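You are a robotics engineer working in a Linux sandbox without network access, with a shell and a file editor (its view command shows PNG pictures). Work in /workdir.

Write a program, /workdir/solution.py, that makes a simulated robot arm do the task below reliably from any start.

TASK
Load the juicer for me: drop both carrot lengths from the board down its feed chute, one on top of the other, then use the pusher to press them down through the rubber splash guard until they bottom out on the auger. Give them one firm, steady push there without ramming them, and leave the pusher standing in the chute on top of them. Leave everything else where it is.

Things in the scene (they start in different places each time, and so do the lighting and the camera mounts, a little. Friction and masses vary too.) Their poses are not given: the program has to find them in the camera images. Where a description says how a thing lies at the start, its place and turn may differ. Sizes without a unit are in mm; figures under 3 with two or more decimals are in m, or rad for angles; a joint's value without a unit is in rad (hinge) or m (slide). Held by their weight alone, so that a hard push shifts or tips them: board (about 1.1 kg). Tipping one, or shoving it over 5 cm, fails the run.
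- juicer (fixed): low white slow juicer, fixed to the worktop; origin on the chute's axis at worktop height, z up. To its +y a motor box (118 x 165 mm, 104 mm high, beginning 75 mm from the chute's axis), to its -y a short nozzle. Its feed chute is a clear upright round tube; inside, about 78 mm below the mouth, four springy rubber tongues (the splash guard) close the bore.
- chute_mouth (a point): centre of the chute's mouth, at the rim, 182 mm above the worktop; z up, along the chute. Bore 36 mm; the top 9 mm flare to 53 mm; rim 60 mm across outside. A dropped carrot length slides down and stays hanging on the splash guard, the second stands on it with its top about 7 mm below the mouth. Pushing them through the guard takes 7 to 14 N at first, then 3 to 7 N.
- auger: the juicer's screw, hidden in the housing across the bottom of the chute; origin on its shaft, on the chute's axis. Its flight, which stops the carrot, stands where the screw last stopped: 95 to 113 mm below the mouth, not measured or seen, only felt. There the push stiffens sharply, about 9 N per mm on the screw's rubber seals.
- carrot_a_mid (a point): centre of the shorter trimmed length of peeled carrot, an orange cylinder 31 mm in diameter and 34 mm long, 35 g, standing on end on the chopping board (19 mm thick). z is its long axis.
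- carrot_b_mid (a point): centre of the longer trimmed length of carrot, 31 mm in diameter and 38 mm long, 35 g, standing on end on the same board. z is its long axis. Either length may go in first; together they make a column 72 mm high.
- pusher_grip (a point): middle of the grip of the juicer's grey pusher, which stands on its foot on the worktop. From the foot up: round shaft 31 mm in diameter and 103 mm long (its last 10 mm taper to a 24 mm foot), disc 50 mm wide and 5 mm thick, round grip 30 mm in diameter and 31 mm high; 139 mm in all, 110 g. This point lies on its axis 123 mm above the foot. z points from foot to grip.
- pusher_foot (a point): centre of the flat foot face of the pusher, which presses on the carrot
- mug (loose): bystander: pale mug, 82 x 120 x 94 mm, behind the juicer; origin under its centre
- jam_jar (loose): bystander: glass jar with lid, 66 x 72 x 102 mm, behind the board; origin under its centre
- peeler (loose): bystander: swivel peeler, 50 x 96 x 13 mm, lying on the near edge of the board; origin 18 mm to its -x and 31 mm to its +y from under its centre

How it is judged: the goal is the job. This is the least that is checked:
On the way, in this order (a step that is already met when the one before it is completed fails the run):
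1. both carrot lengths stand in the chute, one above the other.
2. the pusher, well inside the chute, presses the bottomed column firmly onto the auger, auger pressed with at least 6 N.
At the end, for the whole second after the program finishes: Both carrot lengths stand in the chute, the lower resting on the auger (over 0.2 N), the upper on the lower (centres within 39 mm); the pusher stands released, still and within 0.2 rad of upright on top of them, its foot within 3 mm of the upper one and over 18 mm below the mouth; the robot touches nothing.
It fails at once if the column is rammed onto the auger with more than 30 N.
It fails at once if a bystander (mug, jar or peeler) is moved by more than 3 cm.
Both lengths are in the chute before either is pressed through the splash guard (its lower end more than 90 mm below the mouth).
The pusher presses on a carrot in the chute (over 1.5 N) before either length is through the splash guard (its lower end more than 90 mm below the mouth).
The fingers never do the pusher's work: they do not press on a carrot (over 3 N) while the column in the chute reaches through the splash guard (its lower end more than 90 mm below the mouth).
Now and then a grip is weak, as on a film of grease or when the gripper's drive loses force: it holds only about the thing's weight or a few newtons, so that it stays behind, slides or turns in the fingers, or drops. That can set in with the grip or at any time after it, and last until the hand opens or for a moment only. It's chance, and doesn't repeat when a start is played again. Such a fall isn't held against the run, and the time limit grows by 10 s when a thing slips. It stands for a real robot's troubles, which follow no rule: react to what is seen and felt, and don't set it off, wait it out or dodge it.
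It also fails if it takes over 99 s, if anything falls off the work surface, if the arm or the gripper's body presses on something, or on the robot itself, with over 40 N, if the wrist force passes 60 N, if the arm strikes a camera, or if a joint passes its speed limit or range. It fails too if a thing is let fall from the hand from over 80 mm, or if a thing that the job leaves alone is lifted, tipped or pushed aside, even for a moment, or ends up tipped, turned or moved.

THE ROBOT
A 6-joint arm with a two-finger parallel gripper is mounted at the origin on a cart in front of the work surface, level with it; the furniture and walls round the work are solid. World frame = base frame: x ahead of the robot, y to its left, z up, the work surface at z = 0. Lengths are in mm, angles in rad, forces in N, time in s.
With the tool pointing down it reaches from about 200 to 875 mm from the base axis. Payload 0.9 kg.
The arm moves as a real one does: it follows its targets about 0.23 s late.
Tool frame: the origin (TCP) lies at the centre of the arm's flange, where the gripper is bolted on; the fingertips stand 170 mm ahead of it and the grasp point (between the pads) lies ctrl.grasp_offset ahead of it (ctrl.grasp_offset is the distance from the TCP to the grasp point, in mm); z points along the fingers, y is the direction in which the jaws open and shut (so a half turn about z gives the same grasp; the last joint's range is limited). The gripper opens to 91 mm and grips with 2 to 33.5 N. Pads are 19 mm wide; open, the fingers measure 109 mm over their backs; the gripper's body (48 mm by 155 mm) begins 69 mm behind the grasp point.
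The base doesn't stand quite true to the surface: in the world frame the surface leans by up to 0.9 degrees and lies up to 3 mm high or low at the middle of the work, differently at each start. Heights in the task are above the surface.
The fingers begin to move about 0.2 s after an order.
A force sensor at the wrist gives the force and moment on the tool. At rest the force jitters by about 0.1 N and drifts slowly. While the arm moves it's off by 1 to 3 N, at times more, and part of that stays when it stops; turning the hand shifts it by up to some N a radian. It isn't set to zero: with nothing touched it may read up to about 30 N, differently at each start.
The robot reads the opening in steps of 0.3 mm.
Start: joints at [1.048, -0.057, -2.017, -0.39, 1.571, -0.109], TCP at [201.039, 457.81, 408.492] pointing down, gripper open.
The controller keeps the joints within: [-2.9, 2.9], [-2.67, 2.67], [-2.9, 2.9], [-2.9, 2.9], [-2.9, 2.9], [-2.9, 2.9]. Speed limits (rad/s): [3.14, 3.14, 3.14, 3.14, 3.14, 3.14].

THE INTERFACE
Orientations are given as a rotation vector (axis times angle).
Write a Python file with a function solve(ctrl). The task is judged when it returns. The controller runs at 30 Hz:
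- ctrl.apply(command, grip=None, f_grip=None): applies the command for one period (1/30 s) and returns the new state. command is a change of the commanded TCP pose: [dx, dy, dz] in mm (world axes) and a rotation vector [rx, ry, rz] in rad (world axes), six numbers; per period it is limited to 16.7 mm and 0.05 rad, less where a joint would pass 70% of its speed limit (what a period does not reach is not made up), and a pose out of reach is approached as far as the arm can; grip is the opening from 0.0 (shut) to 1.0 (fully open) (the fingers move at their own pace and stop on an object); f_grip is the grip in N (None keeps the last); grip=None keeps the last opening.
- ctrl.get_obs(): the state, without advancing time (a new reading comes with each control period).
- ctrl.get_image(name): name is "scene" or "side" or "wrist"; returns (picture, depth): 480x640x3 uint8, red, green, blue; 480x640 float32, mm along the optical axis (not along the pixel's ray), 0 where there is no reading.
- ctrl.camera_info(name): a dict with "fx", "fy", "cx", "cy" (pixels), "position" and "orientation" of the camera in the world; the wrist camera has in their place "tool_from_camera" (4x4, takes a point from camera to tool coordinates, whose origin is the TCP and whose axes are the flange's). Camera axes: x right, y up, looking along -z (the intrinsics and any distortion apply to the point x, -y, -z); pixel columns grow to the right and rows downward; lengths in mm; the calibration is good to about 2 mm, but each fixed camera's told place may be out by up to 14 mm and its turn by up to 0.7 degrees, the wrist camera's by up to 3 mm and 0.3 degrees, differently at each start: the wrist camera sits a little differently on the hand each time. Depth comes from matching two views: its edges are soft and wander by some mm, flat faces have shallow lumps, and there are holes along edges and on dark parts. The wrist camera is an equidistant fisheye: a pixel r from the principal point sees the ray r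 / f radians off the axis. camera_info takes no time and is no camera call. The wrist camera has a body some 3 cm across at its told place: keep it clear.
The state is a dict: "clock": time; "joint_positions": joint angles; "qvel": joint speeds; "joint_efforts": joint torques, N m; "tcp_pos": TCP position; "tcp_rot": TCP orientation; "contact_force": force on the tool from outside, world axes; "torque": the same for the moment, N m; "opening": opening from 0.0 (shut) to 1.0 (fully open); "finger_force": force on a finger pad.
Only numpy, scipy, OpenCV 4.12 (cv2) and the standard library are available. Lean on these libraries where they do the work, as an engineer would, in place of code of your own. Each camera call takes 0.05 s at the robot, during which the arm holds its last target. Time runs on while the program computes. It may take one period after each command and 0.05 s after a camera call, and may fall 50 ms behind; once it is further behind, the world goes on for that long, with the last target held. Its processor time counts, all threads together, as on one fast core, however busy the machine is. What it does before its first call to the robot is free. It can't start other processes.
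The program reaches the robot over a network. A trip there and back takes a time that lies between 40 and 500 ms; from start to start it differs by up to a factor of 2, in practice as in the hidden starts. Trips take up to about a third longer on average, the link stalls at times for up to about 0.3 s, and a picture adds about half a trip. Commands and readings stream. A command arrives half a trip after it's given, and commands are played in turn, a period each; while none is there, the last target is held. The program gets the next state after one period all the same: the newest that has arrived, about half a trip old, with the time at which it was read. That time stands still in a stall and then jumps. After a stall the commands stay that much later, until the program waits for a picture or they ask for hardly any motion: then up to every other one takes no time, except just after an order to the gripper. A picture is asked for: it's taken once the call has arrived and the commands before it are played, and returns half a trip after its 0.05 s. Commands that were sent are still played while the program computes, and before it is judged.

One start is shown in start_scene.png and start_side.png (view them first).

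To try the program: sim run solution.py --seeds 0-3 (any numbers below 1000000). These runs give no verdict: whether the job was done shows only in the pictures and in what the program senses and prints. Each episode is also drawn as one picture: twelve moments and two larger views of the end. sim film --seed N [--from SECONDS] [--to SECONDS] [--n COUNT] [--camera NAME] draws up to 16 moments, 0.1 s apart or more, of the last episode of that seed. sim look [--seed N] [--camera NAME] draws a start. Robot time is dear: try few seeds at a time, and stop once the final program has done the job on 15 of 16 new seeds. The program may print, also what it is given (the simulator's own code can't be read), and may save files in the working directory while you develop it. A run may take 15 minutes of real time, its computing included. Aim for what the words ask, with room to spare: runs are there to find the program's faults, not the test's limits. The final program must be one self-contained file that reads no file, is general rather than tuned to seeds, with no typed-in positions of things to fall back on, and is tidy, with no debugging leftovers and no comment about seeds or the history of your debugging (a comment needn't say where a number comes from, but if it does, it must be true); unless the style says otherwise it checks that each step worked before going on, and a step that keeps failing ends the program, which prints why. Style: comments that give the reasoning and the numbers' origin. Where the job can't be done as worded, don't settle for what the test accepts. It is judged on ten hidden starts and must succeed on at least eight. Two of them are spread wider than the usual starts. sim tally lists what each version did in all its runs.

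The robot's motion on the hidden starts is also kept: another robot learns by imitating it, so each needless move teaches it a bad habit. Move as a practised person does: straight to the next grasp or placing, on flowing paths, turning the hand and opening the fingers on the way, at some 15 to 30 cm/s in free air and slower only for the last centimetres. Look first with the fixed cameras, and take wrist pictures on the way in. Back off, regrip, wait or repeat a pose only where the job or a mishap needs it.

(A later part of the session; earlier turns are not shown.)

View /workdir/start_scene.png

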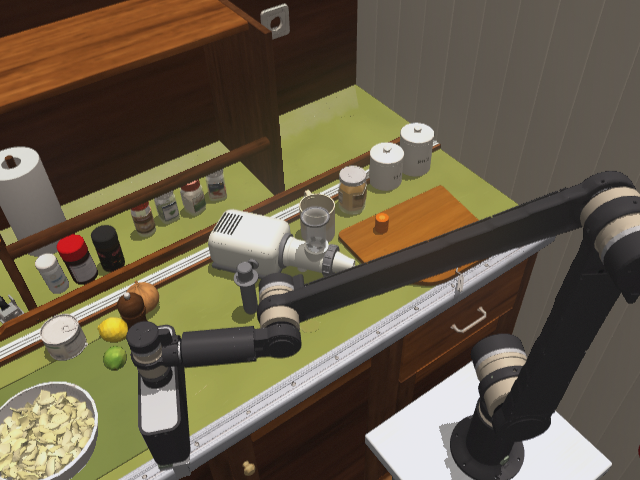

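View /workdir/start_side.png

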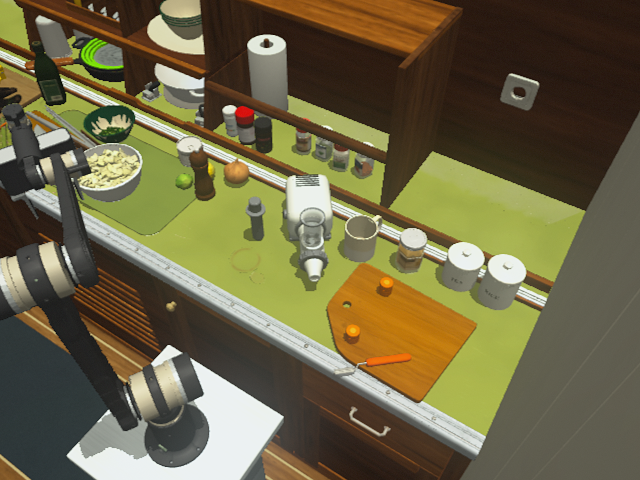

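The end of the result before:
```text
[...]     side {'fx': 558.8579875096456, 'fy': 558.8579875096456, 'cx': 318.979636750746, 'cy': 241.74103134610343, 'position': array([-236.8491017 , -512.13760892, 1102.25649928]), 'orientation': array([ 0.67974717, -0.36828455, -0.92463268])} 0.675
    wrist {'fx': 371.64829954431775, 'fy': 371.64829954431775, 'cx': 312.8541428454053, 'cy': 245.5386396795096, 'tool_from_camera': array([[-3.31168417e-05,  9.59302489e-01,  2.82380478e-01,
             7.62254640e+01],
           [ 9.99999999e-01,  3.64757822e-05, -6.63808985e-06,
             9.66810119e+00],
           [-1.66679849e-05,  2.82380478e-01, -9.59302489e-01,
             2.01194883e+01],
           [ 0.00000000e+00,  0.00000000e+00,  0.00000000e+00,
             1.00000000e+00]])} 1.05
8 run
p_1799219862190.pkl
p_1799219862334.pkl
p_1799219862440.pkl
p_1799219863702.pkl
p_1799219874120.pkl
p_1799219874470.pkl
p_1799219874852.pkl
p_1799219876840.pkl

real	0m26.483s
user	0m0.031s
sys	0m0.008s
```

```bash
cd /workdir; cat > m.py <<'E'
import pickle,glob,numpy as np,cv2
fs=sorted(glob.glob('data/p_*.pkl'))
D=[pickle.load(open(f,'rb')) for f in fs]
for d in D: print(d['side_info']['position'])
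for n in ['side','scene']:
    im=[d[n][0][:,:,::-1] for d in D]
    cv2.imwrite(f'pics/m_{n}.png',np.vstack([np.hstack(im[0:3]),np.hstack(im[3:6]),np.hstack(im[6:8]+[D[0]['wrist'][0][:,:,::-1]])]))
E
python3 m.py
```

View /workdir/pics/m_side.png

View /workdir/pics/m_scene.png

```text
[-196.91471292 -478.99234926 1146.22731857]
[-206.79254788 -491.81315891 1126.18388747]
[-246.20375582 -483.79254352 1116.07113926]
[-228.61921088 -493.38896208 1111.83613717]
[-217.0621712  -484.63905092 1152.49115387]
[-212.37266698 -478.38909068 1148.48816324]
[-204.23536146 -505.39440759 1120.51446172]
[-236.8491017  -512.13760892 1102.25649928]
```

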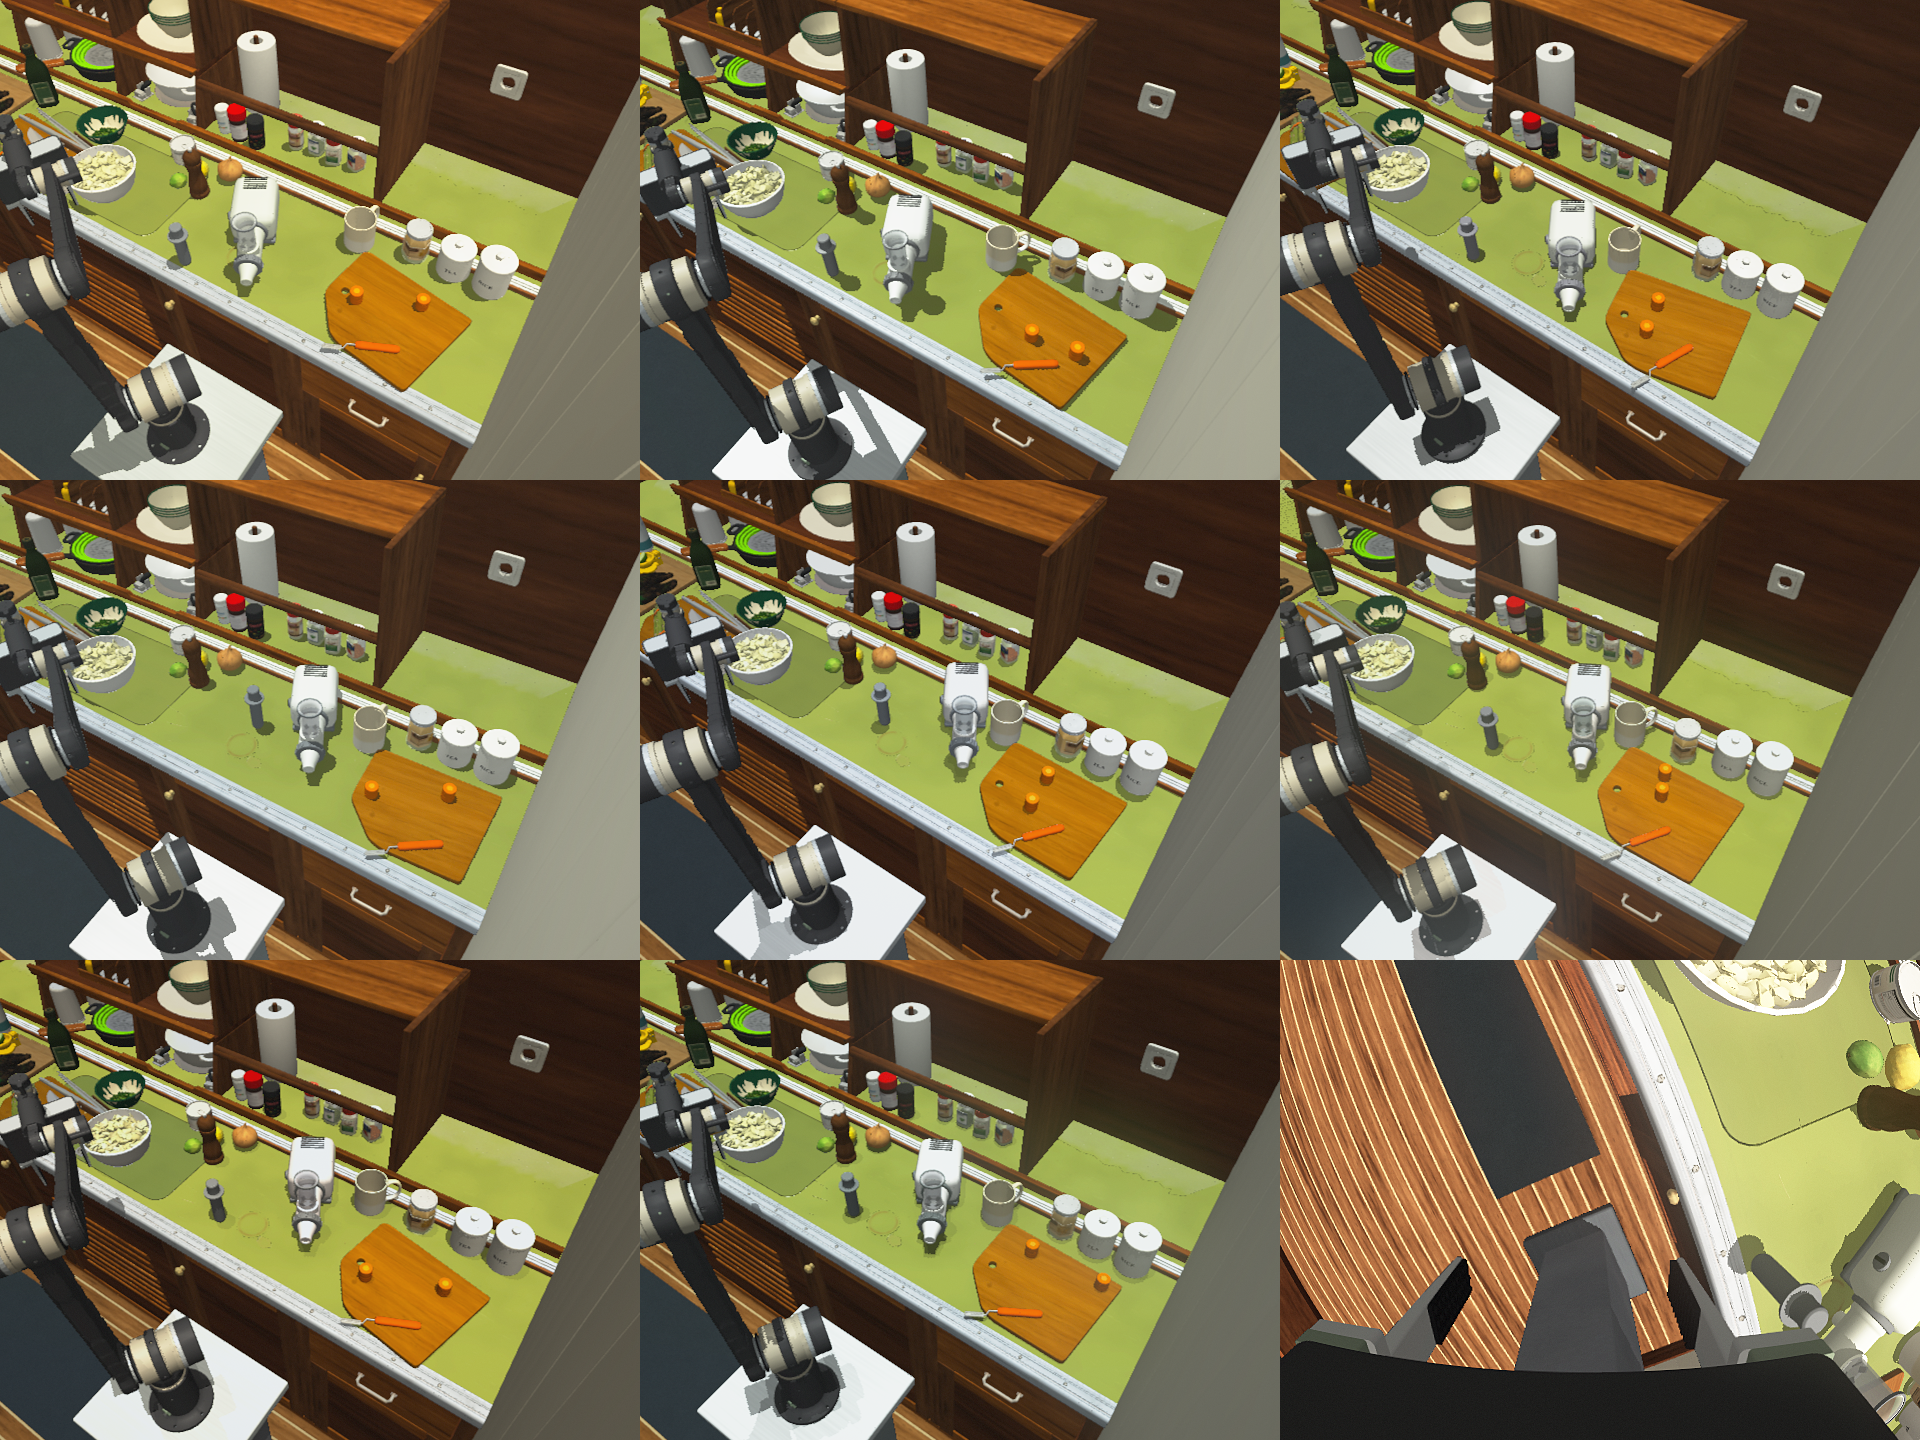

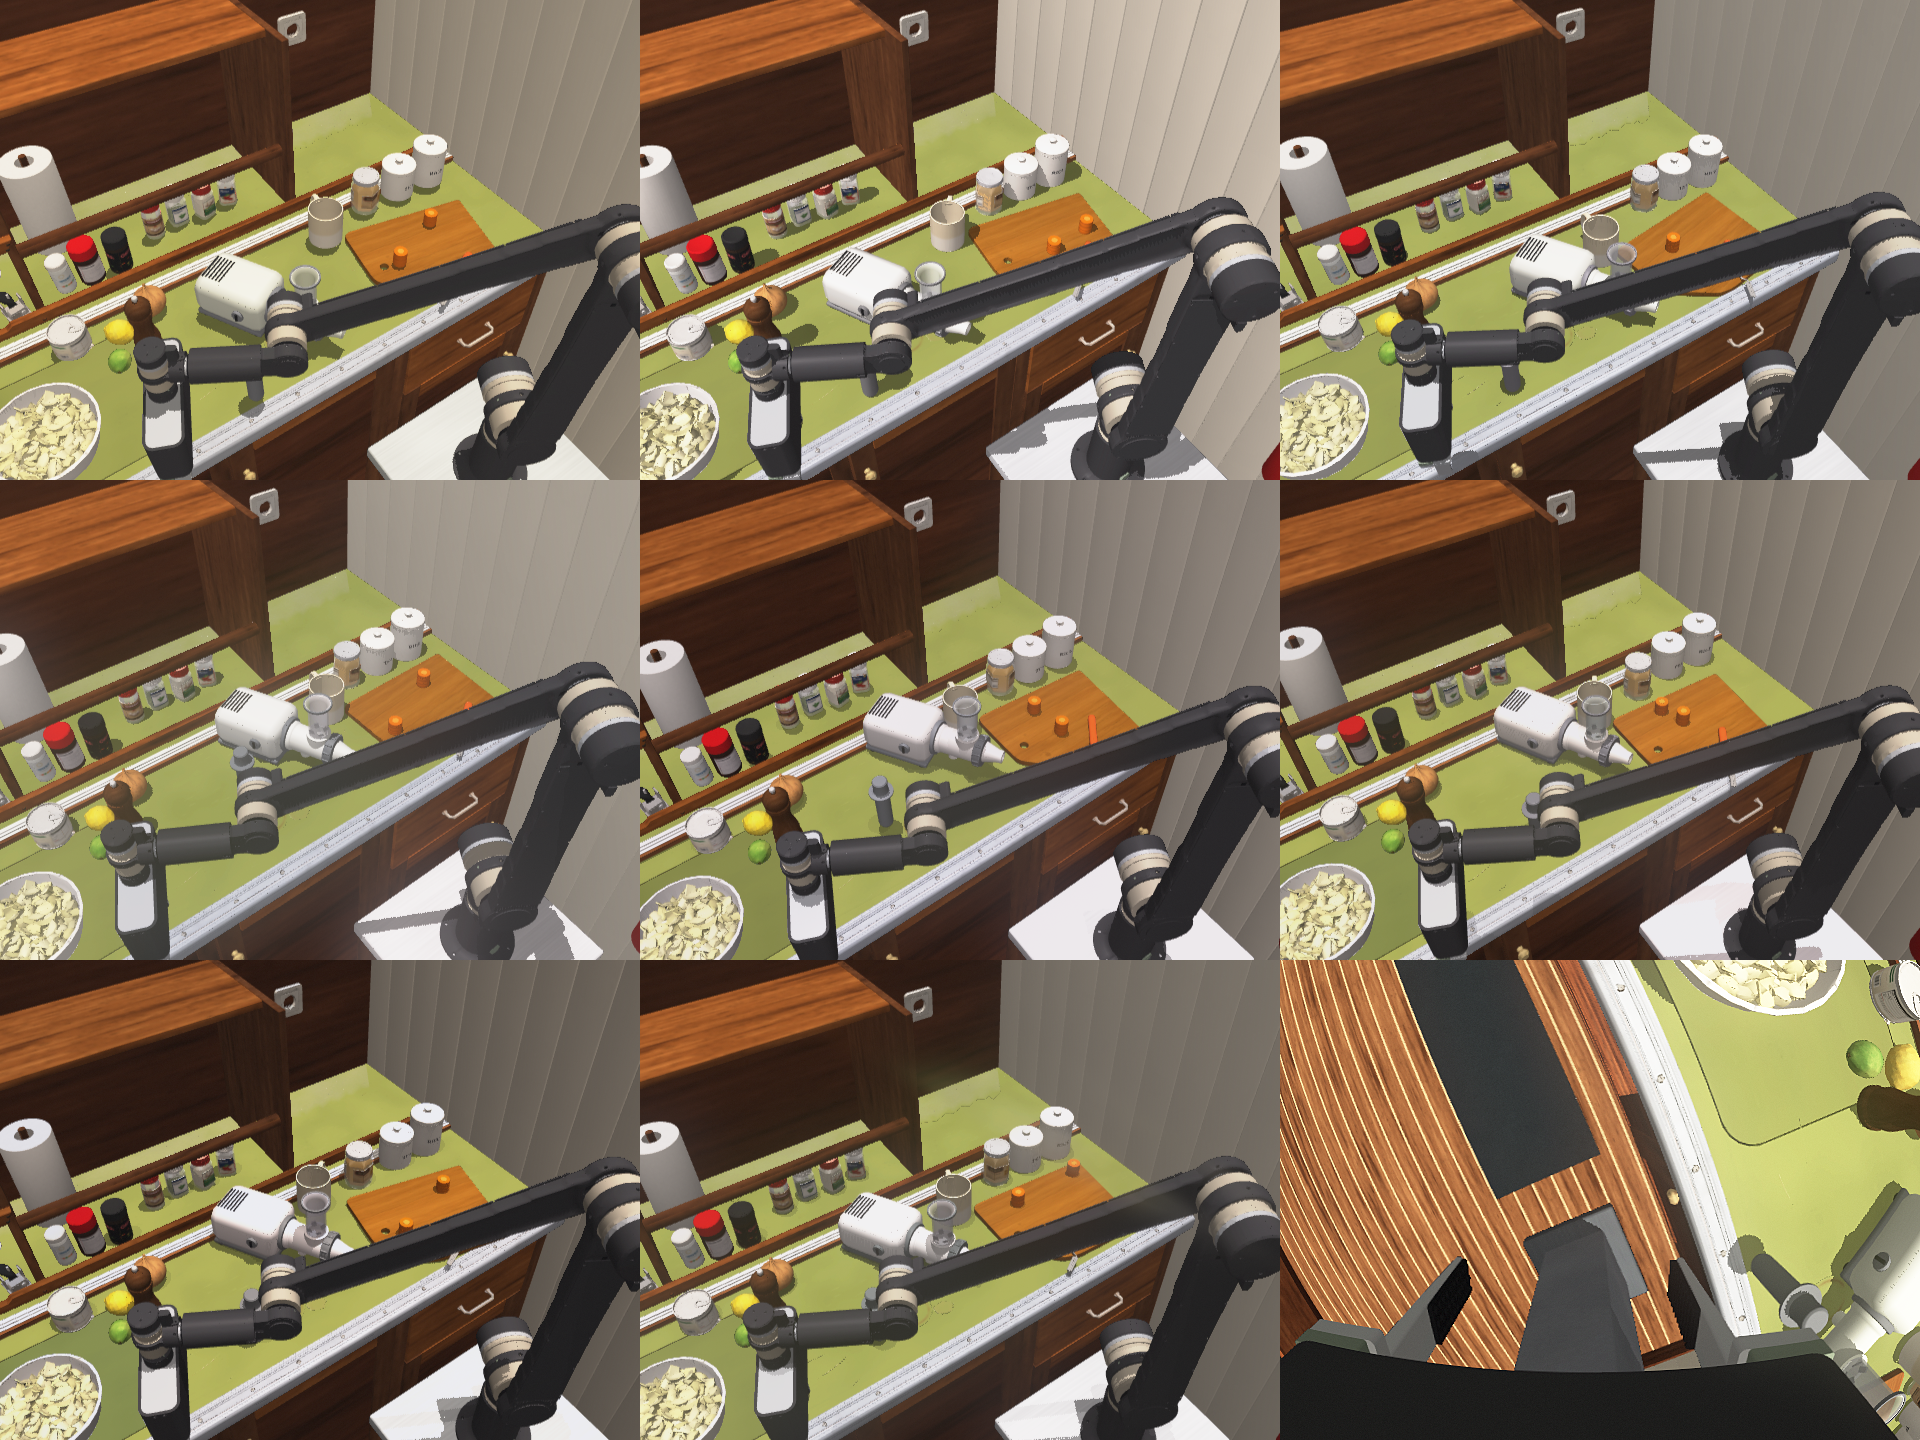

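```bash
cd /workdir; cat > m2.py <<'E'
import pickle,glob,numpy as np,cv2
from scipy.spatial.transform import Rotation as R
fs=sorted(glob.glob('data/p_*.pkl'))
D=[pickle.load(open(f,'rb')) for f in fs]
def cloud(d,n):
    im,z=d[n];c=d[n+'_info']
    v,u=np.mgrid[:480,:640]
    P=np.stack([(u-c['cx'])/c['fx']*z,-(v-c['cy'])/c['fy']*z,-z],-1)
    return P@R.from_rotvec(c['orientation']).as_matrix().T+c['position'],z>0
rows=[]
for d in D[:4]:
    P,ok=cloud(d,'side'); im=d['side'][0]
    p=P[ok];col=im[ok];o=np.argsort(p[:,2]);p=p[o];col=col[o]
    m=(p[:,2]>-30)&(p[:,2]<600);p=p[m];col=col[m]
    r=((800-p[:,0])/2).astype(int);c=((500-p[:,1])/2).astype(int)
    k=(r>=0)&(r<350)&(c>=0)&(c<550)
    A=np.zeros((350,550,3),np.uint8);A[r[k],c[k]]=col[k][:,::-1]
    H=np.zeros((350,550),np.uint8);H[r[k],c[k]]=np.clip(p[k,2]+20,1,255)
    Z=cv2.applyColorMap(np.clip(P[...,2]+20,0,255).astype(np.uint8),cv2.COLORMAP_TURBO);Z[~ok]=0
    rows.append(np.hstack([A,cv2.applyColorMap(H,cv2.COLORMAP_TURBO),cv2.resize(Z[150:400,130:520],(546,350),interpolation=0)]))
cv2.imwrite('pics/h.png',np.vstack(rows))
d=D[0]
z=d['wrist'][1];Z=cv2.applyColorMap(np.clip(z/3,0,255).astype(np.uint8),cv2.COLORMAP_TURBO);Z[z==0]=0
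cv2.imwrite('pics/w.png',np.hstack([d['wrist'][0][:,:,::-1],Z]))
E
python3 m2.py
```

View /workdir/pics/h.png

View /workdir/pics/w.png

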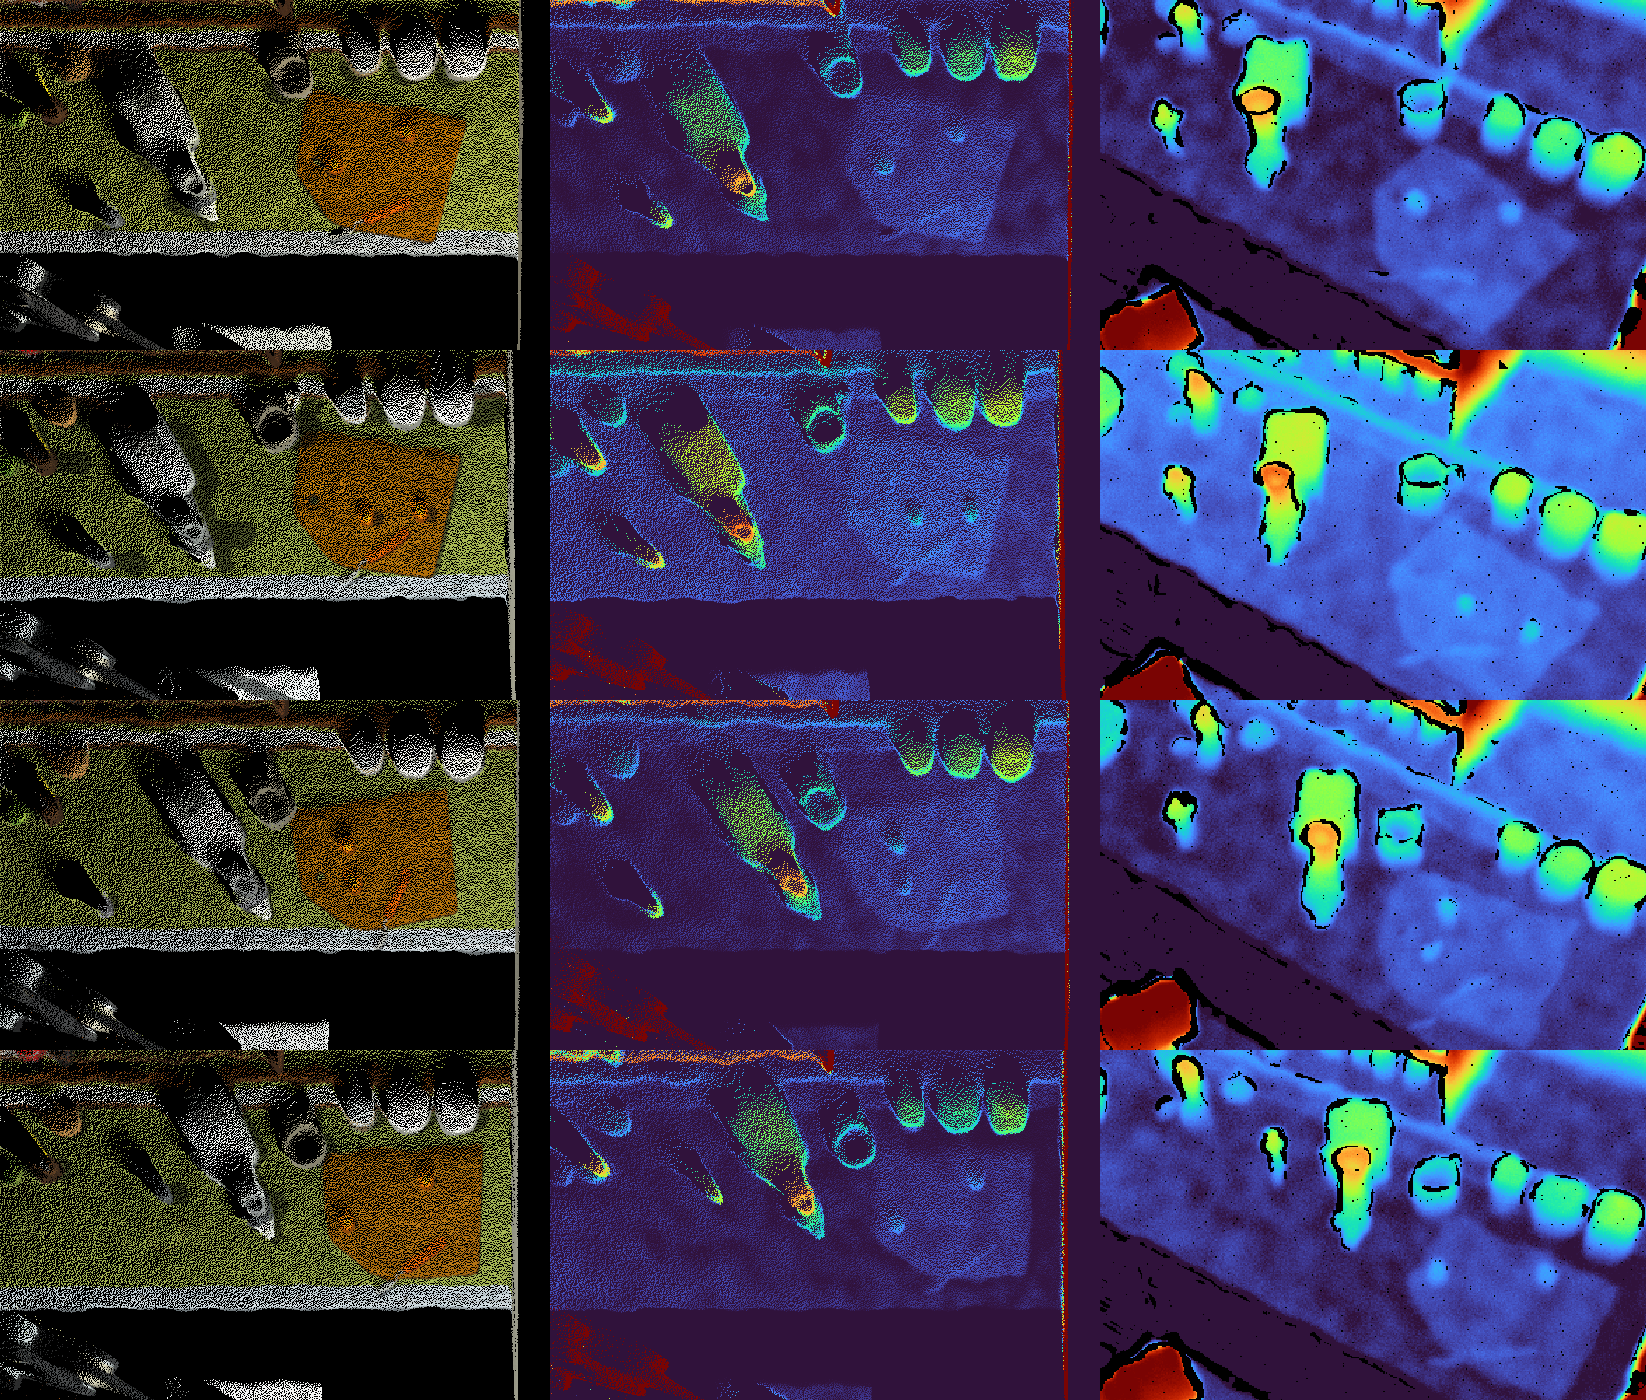

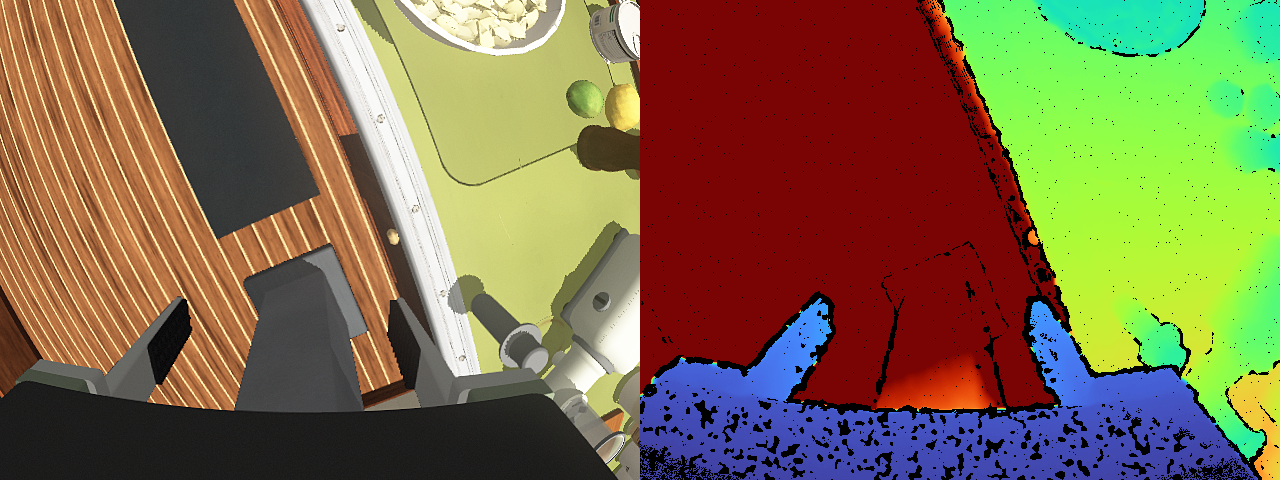

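```bash
cd /workdir; cat > m3.py <<'E'
import pickle,glob,numpy as np,cv2
fs=sorted(glob.glob('data/p_*.pkl'))
D=[pickle.load(open(f,'rb')) for f in fs]
rows=[]
for d in [D[0],D[1],D[5],D[7]]:
    im=d['side'][0][240:400,310:510]
    hsv=cv2.cvtColor(im,cv2.COLOR_RGB2HSV_FULL)
    f=lambda a:cv2.resize(a,None,fx=2.4,fy=2.4,interpolation=0)
    g=lambda a:cv2.applyColorMap(np.clip(a,0,255).astype(np.uint8),cv2.COLORMAP_TURBO)
    x=im.astype(float)
    rows.append(np.hstack([f(im[:,:,::-1]),f(g((x[...,1]/(x[...,0]+1)-0.3)*600)),f(g(hsv[...,1]*3.-510)),f(g(hsv[...,2]))]))
cv2.imwrite('pics/h.png',np.vstack(rows))
E
python3 m3.py
```

View /workdir/pics/h.png

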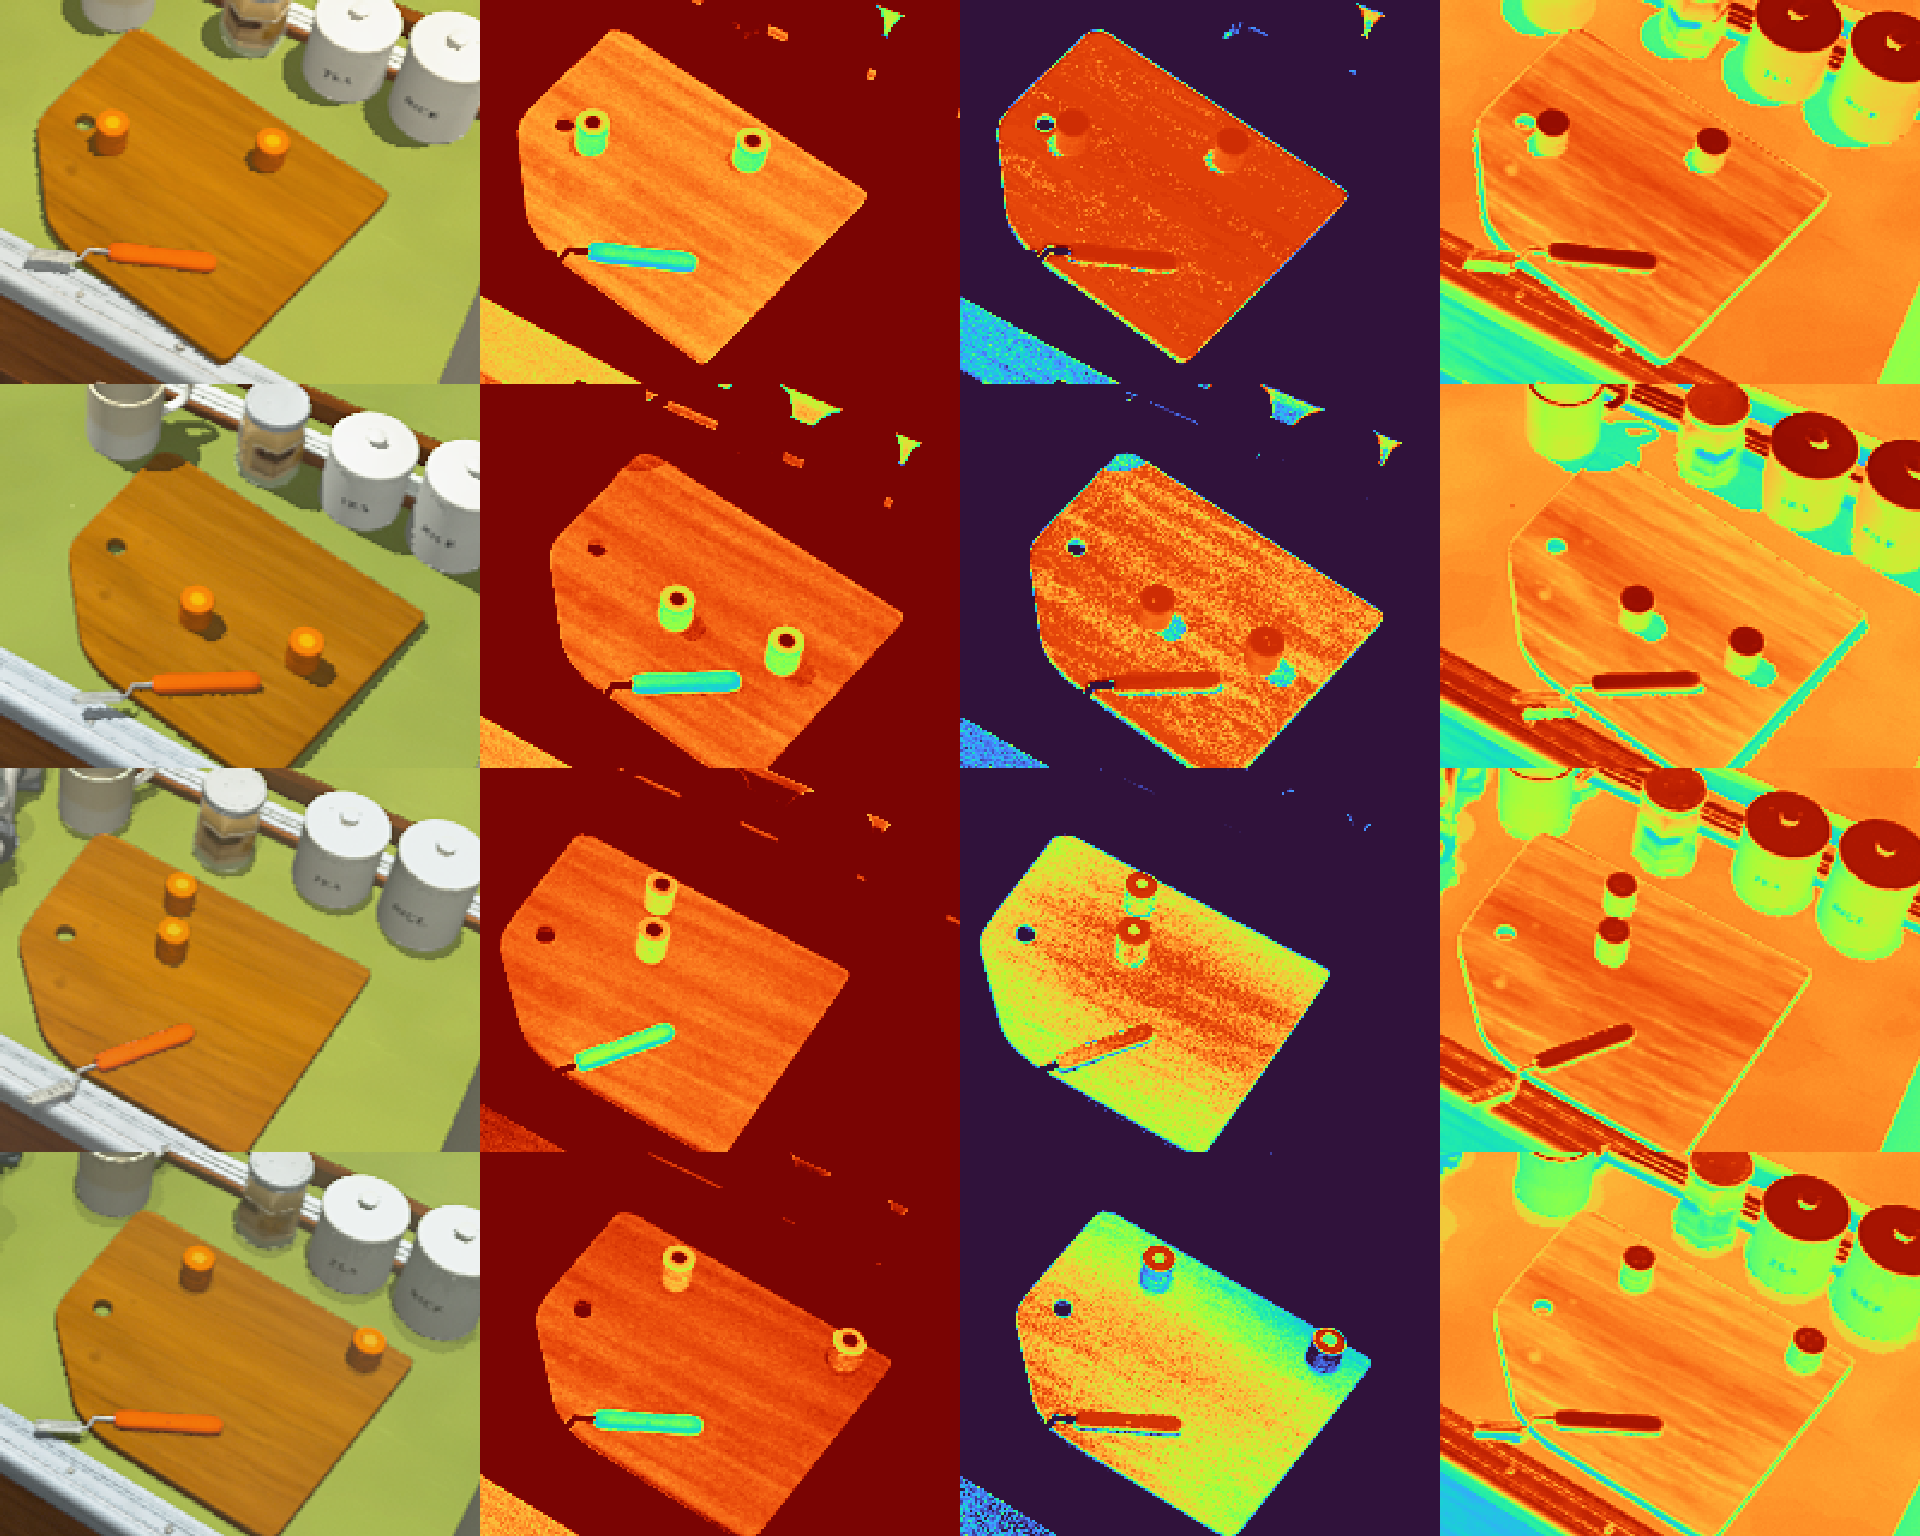

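```bash
cd /workdir; cat > coarse.py <<'E'
import numpy as np, cv2
from scipy import ndimage
from scipy.spatial.transform import Rotation as R
def fit_plane(p, bands):
    c=np.array([0,0,np.median(p[:,2])]);A=np.c_[p[:,:2],np.ones(len(p))]
    for b in bands:
        k=np.abs(p[:,2]-A@c)<b
        c=np.linalg.lstsq(A[k],p[k,2],rcond=None)[0]
    return c
def coarse(im,z,c,dbg=False):
    v,u=np.mgrid[:480,:640]
    P=np.stack([(u-c['cx'])/c['fx']*z,-(v-c['cy'])/c['fy']*z,-z],-1)@R.from_rotvec(c['orientation']).as_matrix().T+c['position']
    x=im.astype(np.float32);r,g,b=x[...,0],x[...,1],x[...,2]
    area=(z>0)&(P[...,0]>250)&(P[...,0]<720)&(np.abs(P[...,1])<480)
    green=area&(g>r)&(g>1.3*b)&(np.abs(P[...,2])<45)
    pl=fit_plane(P[green][::7],[30,12,6])
    H=P[...,2]-(P[...,0]*pl[0]+P[...,1]*pl[1]+pl[2])
    hue=(g-b)/np.maximum(r-b,1);sat=(x.max(-1)-x.min(-1))/np.maximum(x.max(-1),1)
    out={'plane':pl}
    def blobs(m,minpx):
        n,l,st,ce=cv2.connectedComponentsWithStats(m.astype(np.uint8))
        return [l==i for i in range(1,n) if st[i,4]>=minpx]
    out['carrots']=[];out['chute']=[];out['pusher']=[]
    board=area&(sat>.6)&(r>g)&(H>10)&(H<28)
    hb=np.median(hue[board])
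    for m in blobs(area&(sat>.6)&(r>g)&(hue<hb-.06)&(H>10)&(H<80),40):
        p=P[m];ev=np.sqrt(np.linalg.eigvalsh(np.cov(p[:,:2].T)))
        if dbg:print(' car',m.sum(),np.median(p,0).round(),ev.round(1),np.percentile(H[m],[50,90]).round(),np.median(hue[m]).round(2),hb.round(2),np.median(sat[m]).round(2),np.percentile(r[m],80))
        if ev[1]<16 and np.percentile(H[m],90)>33 and np.median(sat[m])>.75 and m.sum()>80: out['carrots'].append(np.median(p,0))
    for m in blobs(area&(H>155)&(H<210),30):
        p=P[m];ev=np.sqrt(np.linalg.eigvalsh(np.cov(p[:,:2].T)))
        if dbg:print(' chu',m.sum(),np.median(p,0).round(),ev.round(1),np.percentile(H[m],[50,90]).round(),np.median(sat[m]).round(2),np.median(r[m]))
        if np.median(sat[m])<.3 and np.median(r[m])>100 and m.sum()>150: out['chute'].append(p.mean(0))
    for m in blobs(area&(H>85)&(H<250),30):
        p=P[m];ev=np.sqrt(np.linalg.eigvalsh(np.cov(p[:,:2].T)))
        if dbg:print(' pus',m.sum(),np.median(p,0).round(),ev.round(1),np.percentile(H[m],[50,90]).round(),np.median(sat[m]).round(2),np.median(r[m]))
        if np.median(sat[m])<.3 and ev[1]<18 and 112<np.percentile(H[m],90)<150 and m.sum()>80: out['pusher'].append(np.median(p,0))
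    return out
if __name__=='__main__':
    import pickle,glob
    for f in sorted(glob.glob('data/p_*.pkl')):
        d=pickle.load(open(f,'rb'));o=coarse(*d['side'],d['side_info'],True);print({k:np.round(v,3 if k=='plane' else 0).tolist() for k,v in o.items()})
E
python3 coarse.py
```

```text
 car 75 [645. 343.  15.] [ 4.5 14.3] [31. 38.] 0.53 0.59 0.64 183.8
 car 48 [694. 301.   2.] [ 9.1 15.1] [19. 32.] 0.45 0.59 0.65 181.20001
 car 160 [569. 377.  26.] [ 8.6 12.7] [41. 61.] 0.45 0.59 0.63 84.0
 car 152 [ 456. -175.   26.] [ 8.2 10.8] [39. 51.] 0.45 0.59 0.94 235.6
 car 151 [ 522. -315.   18.] [ 9.3 13.5] [32. 41.] 0.45 0.59 0.94 239.0
 car 390 [ 376. -275.   15.] [ 6.3 28.7] [26. 31.] 0.44 0.59 0.96 246.0
 chu 260 [440. 123. 155.] [10.5 14.2] [167. 173.] 0.07 186.0
 chu 54 [413.  95. 150.] [4.9 8.8] [162. 168.] 0.07 157.0
 pus 281 [565. 386. 108.] [10.1 11.7] [122. 143.] 0.61 72.0
 pus 2297 [528. 149.  88.] [26.3 80.7] [102. 162.] 0.06 235.0
 pus 390 [ 675. -232.   82.] [14.  17.9] [ 98. 102.] 0.05 232.0
 pus 209 [356. 266. 101.] [ 8.7 12.4] [112. 129.] 0.03 115.0
 pus 609 [ 673. -333.   80.] [16.7 20.1] [ 96. 103.] 0.02 247.0
 pus 964 [ 667. -433.   97.] [19.8 20.8] [113. 123.] 0.03 246.0
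{'plane': [-0.016, -0.0, -5.457], 'carrots': [[456.0, -175.0, 26.0], [522.0, -315.0, 18.0]], 'chute': [[438.0, 122.0, 154.0]], 'pusher': [[356.0, 266.0, 101.0]]}
 car 185 [ 458. -236.   34.] [ 9.  12.9] [33. 45.] 0.48 0.61 0.94 245.0
 car 206 [ 467. -343.   34.] [ 8.9 15. ] [35. 50.] 0.48 0.61 0.94 245.0
 car 423 [ 404. -276.   23.] [ 7.1 28.8] [23. 28.] 0.44 0.61 0.96 243.0
 chu 264 [443. 118. 171.] [11.  14.9] [164. 172.] 0.04 163.0
 pus 317 [572. 404. 137.] [10.5 16.3] [121. 142.] 0.56 61.0
 pus 2475 [537. 146. 117.] [25.4 81.5] [106. 156.] 0.03 217.0
 pus 291 [373. 284. 123.] [ 9.9 14.7] [114. 134.] 0.04 93.0
 pus 432 [ 675. -209.  108.] [14.3 18. ] [103. 110.] 0.02 224.0
 pus 664 [ 682. -313.   98.] [17.8 19.7] [ 95. 101.] 0.01 245.0
 pus 886 [ 676. -409.  111.] [18.2 20.7] [110. 116.] 0.02 245.0
{'plane': [0.017, 0.019, -2.039], 'carrots': [[458.0, -236.0, 34.0], [467.0, -343.0, 34.0]], 'chute': [[441.0, 119.0, 172.0]], 'pusher': [[373.0, 284.0, 123.0]]}
 car 44 [687. 341.  41.] [ 6.3 11.3] [48. 55.] 0.53 0.6 0.62 205.4
 car 66 [651. 354.  34.] [ 8.1 17. ] [43. 54.] 0.53 0.6 0.62 203.0
 car 186 [ 501. -198.   31.] [ 8.8 10. ] [38. 49.] 0.48 0.6 0.93 244.0
 car 174 [ 423. -214.   21.] [ 9.  15.7] [30. 41.] 0.48 0.6 0.94 244.0
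 car 353 [ 406. -296.   14.] [ 5.8 30. ] [23. 29.] 0.43 0.6 0.96 242.0
 chu 342 [436.  11. 155.] [11.5 18. ] [165. 171.] 0.03 157.0
 pus 288 [571. 389. 112.] [ 9.8 12.8] [122. 143.] 0.56 58.5
 pus 2387 [515.  55.  98.] [24.4 82.1] [107. 162.] 0.03 220.0
 pus 211 [376. 284.  97.] [ 8.2 11.7] [110. 129.] 0.04 120.0
 pus 382 [ 672. -237.   94.] [15.1 16.7] [ 97. 102.] 0.02 221.0
 pus 514 [ 675. -331.   90.] [16.  18.4] [93. 99.] 0.02 245.0
 pus 943 [ 669. -424.  109.] [19.8 21.7] [111. 117.] 0.02 244.0
{'plane': [0.021, -0.007, -19.59], 'carrots': [[501.0, -198.0, 31.0], [423.0, -214.0, 21.0]], 'chute': [[434.0, 13.0, 154.0]], 'pusher': [[376.0, 284.0, 97.0]]}
 car 168 [ 445. -199.   23.] [ 8.6 11.4] [38. 48.] 0.48 0.6 0.93 243.0
 car 200 [ 528. -355.   19.] [ 8.9 12.2] [37. 48.] 0.48 0.6 0.93 243.0
 car 407 [ 386. -349.    3.] [ 7.  29.4] [20. 25.] 0.43 0.6 0.96 241.80002
 chu 364 [504.  -7. 153.] [13.3 16.5] [166. 174.] 0.03 170.0
 pus 310 [557. 394. 124.] [ 9.2 11.7] [131. 152.] 0.55 64.5
 pus 2274 [591.  22.  92.] [25.7 81.3] [104. 164.] 0.03 223.5
 pus 166 [506. 164. 102.] [ 6.8 16.5] [112. 128.] 0.07 82.0
 pus 363 [ 670. -223.   80.] [13.3 17.2] [ 96. 101.] 0.02 221.0
 pus 555 [ 669. -322.   74.] [17.6 18.4] [91. 97.] 0.02 244.0
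 pus 843 [ 659. -418.   89.] [18.6 21.9] [108. 118.] 0.02 244.0
{'plane': [-0.004, 0.014, -10.358], 'carrots': [[445.0, -199.0, 23.0], [528.0, -355.0, 19.0]], 'chute': [[502.0, -6.0, 154.0]], 'pusher': [[506.0, 164.0, 102.0]]}
 car 227 [664. 354.  57.] [22.  22.9] [45. 58.] 0.54 0.61 0.62 210.0
 car 143 [568. 396.  42.] [11.1 14. ] [30. 56.] 0.45 0.61 0.62 68.6
 car 64 [704. 217.  25.] [ 8.  39.8] [14. 50.] 0.44 0.61 0.65 153.4
 car 53 [ 704. -124.   24.] [ 4.1 20.8] [13. 17.] 0.44 0.61 0.67 156.6
 car 110 [ 547. -234.   45.] [6.3 9. ] [34. 41.] 0.45 0.61 0.93 141.0
 car 126 [ 457. -239.   42.] [5.9 9. ] [31. 45.] 0.46 0.61 0.92 144.0
 car 369 [ 420. -292.   33.] [ 5.  28.8] [22. 27.] 0.44 0.61 0.96 240.0
 chu 351 [537.  -3. 176.] [13.1 15.8] [165. 173.] 0.07 165.0
 pus 272 [571. 397. 140.] [10.  18.4] [129. 145.] 0.62 65.0
 pus 2282 [619.  33. 114.] [25.7 82.9] [102. 163.] 0.02 210.0
 pus 242 [492. 223. 119.] [ 9.6 14.2] [108. 128.] 0.11 101.5
 pus 434 [ 681. -229.  110.] [14.7 17.5] [ 99. 105.] 0.03 226.0
 pus 482 [ 680. -325.  102.] [14.2 20.3] [91. 95.] 0.02 236.0
 pus 909 [ 673. -416.  121.] [19.5 21.4] [111. 118.] 0.02 236.0
{'plane': [-0.0, 0.001, 11.206], 'carrots': [[547.0, -234.0, 45.0], [457.0, -239.0, 42.0]], 'chute': [[536.0, -3.0, 177.0]], 'pusher': [[492.0, 223.0, 119.0]]}
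 car 102 [ 540. -210.   22.] [5.8 9.2] [27. 36.] 0.47 0.59 0.85 139.0
 car 111 [ 480. -230.   24.] [4.4 8.6] [28. 42.] 0.49 0.59 0.88 140.0
 car 379 [ 377. -256.   18.] [ 6.3 29.4] [21. 25.] 0.45 0.59 0.91 238.0
 chu 291 [521.  10. 162.] [11.6 17.1] [166. 175.] 0.06 151.0
 pus 326 [552. 390. 128.] [11.7 15.8] [130. 147.] 0.47 78.0
 pus 2122 [611.  46.  97.] [25.6 82.3] [101. 161.] 0.03 229.0
 pus 243 [402. 209. 112.] [10.1 11.1] [114. 133.] 0.04 120.0
 pus 436 [ 647. -210.   89.] [14.7 19.1] [ 95. 100.] 0.03 229.0
 pus 582 [ 667. -327.   84.] [17.3 20.6] [89. 96.] 0.02 234.0
 pus 876 [ 663. -421.  104.] [20.1 22. ] [110. 119.] 0.02 234.0
{'plane': [-0.01, 0.003, 1.741], 'carrots': [[540.0, -210.0, 22.0], [480.0, -230.0, 24.0]], 'chute': [[518.0, 10.0, 163.0]], 'pusher': [[402.0, 209.0, 112.0]]}
 car 257 [554. 389.  53.] [ 7.7 12.9] [43. 64.] 0.44 0.58 0.65 67.0
 car 48 [ 691. -124.   16.] [ 5.2 17.2] [15. 31.] 0.43 0.58 0.69 150.0
 car 47 [ 694. -246.   12.] [ 4.  15.1] [13. 21.] 0.43 0.58 0.68 165.0
 car 125 [ 439. -169.   32.] [5.8 9.4] [32. 42.] 0.43 0.58 0.92 139.40001
 car 114 [ 502. -336.   24.] [4.9 8.7] [26. 41.] 0.43 0.58 0.91 135.0
 car 397 [ 379. -286.   22.] [ 6.1 28.8] [24. 28.] 0.44 0.58 0.96 237.0
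 chu 329 [516.  45. 172.] [13.1 16.2] [168. 177.] 0.03 161.0
 pus 309 [558. 392. 142.] [ 9.8 15.9] [131. 147.] 0.66 76.0
 pus 2160 [607.  81. 107.] [26.  86.2] [102. 164.] 0.03 231.0
 pus 229 [399. 243. 120.] [ 8.9 15.9] [112. 129.] 0.05 121.0
 pus 385 [ 666. -197.   96.] [12.5 18.5] [ 97. 102.] 0.05 233.0
 pus 637 [ 666. -321.   91.] [17.5 20.2] [93. 99.] 0.03 233.0
 pus 975 [ 665. -420.  105.] [19.5 22.8] [109. 117.] 0.03 233.0
{'plane': [-0.0, 0.018, 3.55], 'carrots': [[439.0, -169.0, 32.0], [502.0, -336.0, 24.0]], 'chute': [[512.0, 43.0, 172.0]], 'pusher': [[399.0, 243.0, 120.0]]}
 car 124 [ 542. -202.   35.] [5. 9.] [34. 47.] 0.48 0.59 0.76 131.0
 car 131 [ 553. -380.   29.] [ 7.1 10.5] [31. 42.] 0.48 0.59 0.69 145.0
 car 391 [ 390. -258.   22.] [ 6.  28.6] [23. 27.] 0.44 0.59 0.96 241.0
 chu 314 [501.  58. 169.] [13.9 16.2] [164. 172.] 0.03 162.5
 pus 270 [551. 398. 133.] [10.  14.3] [123. 142.] 0.59 54.0
 pus 2341 [588.  90. 110.] [26.3 84.1] [104. 159.] 0.02 213.0
 pus 221 [409. 242. 123.] [ 8.7 12.3] [116. 132.] 0.09 96.0
 pus 383 [ 665. -222.  100.] [13.7 18. ] [ 99. 104.] 0.03 221.0
 pus 545 [ 664. -318.   95.] [15.8 18.3] [ 95. 102.] 0.02 237.0
 pus 971 [ 656. -413.  109.] [20.2 21.5] [111. 120.] 0.02 237.0
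{'plane': [0.007, 0.015, 0.028], 'carrots': [[542.0, -202.0, 35.0]], 'chute': [[498.0, 56.0, 169.0]], 'pusher': [[409.0, 242.0, 123.0]]}
```

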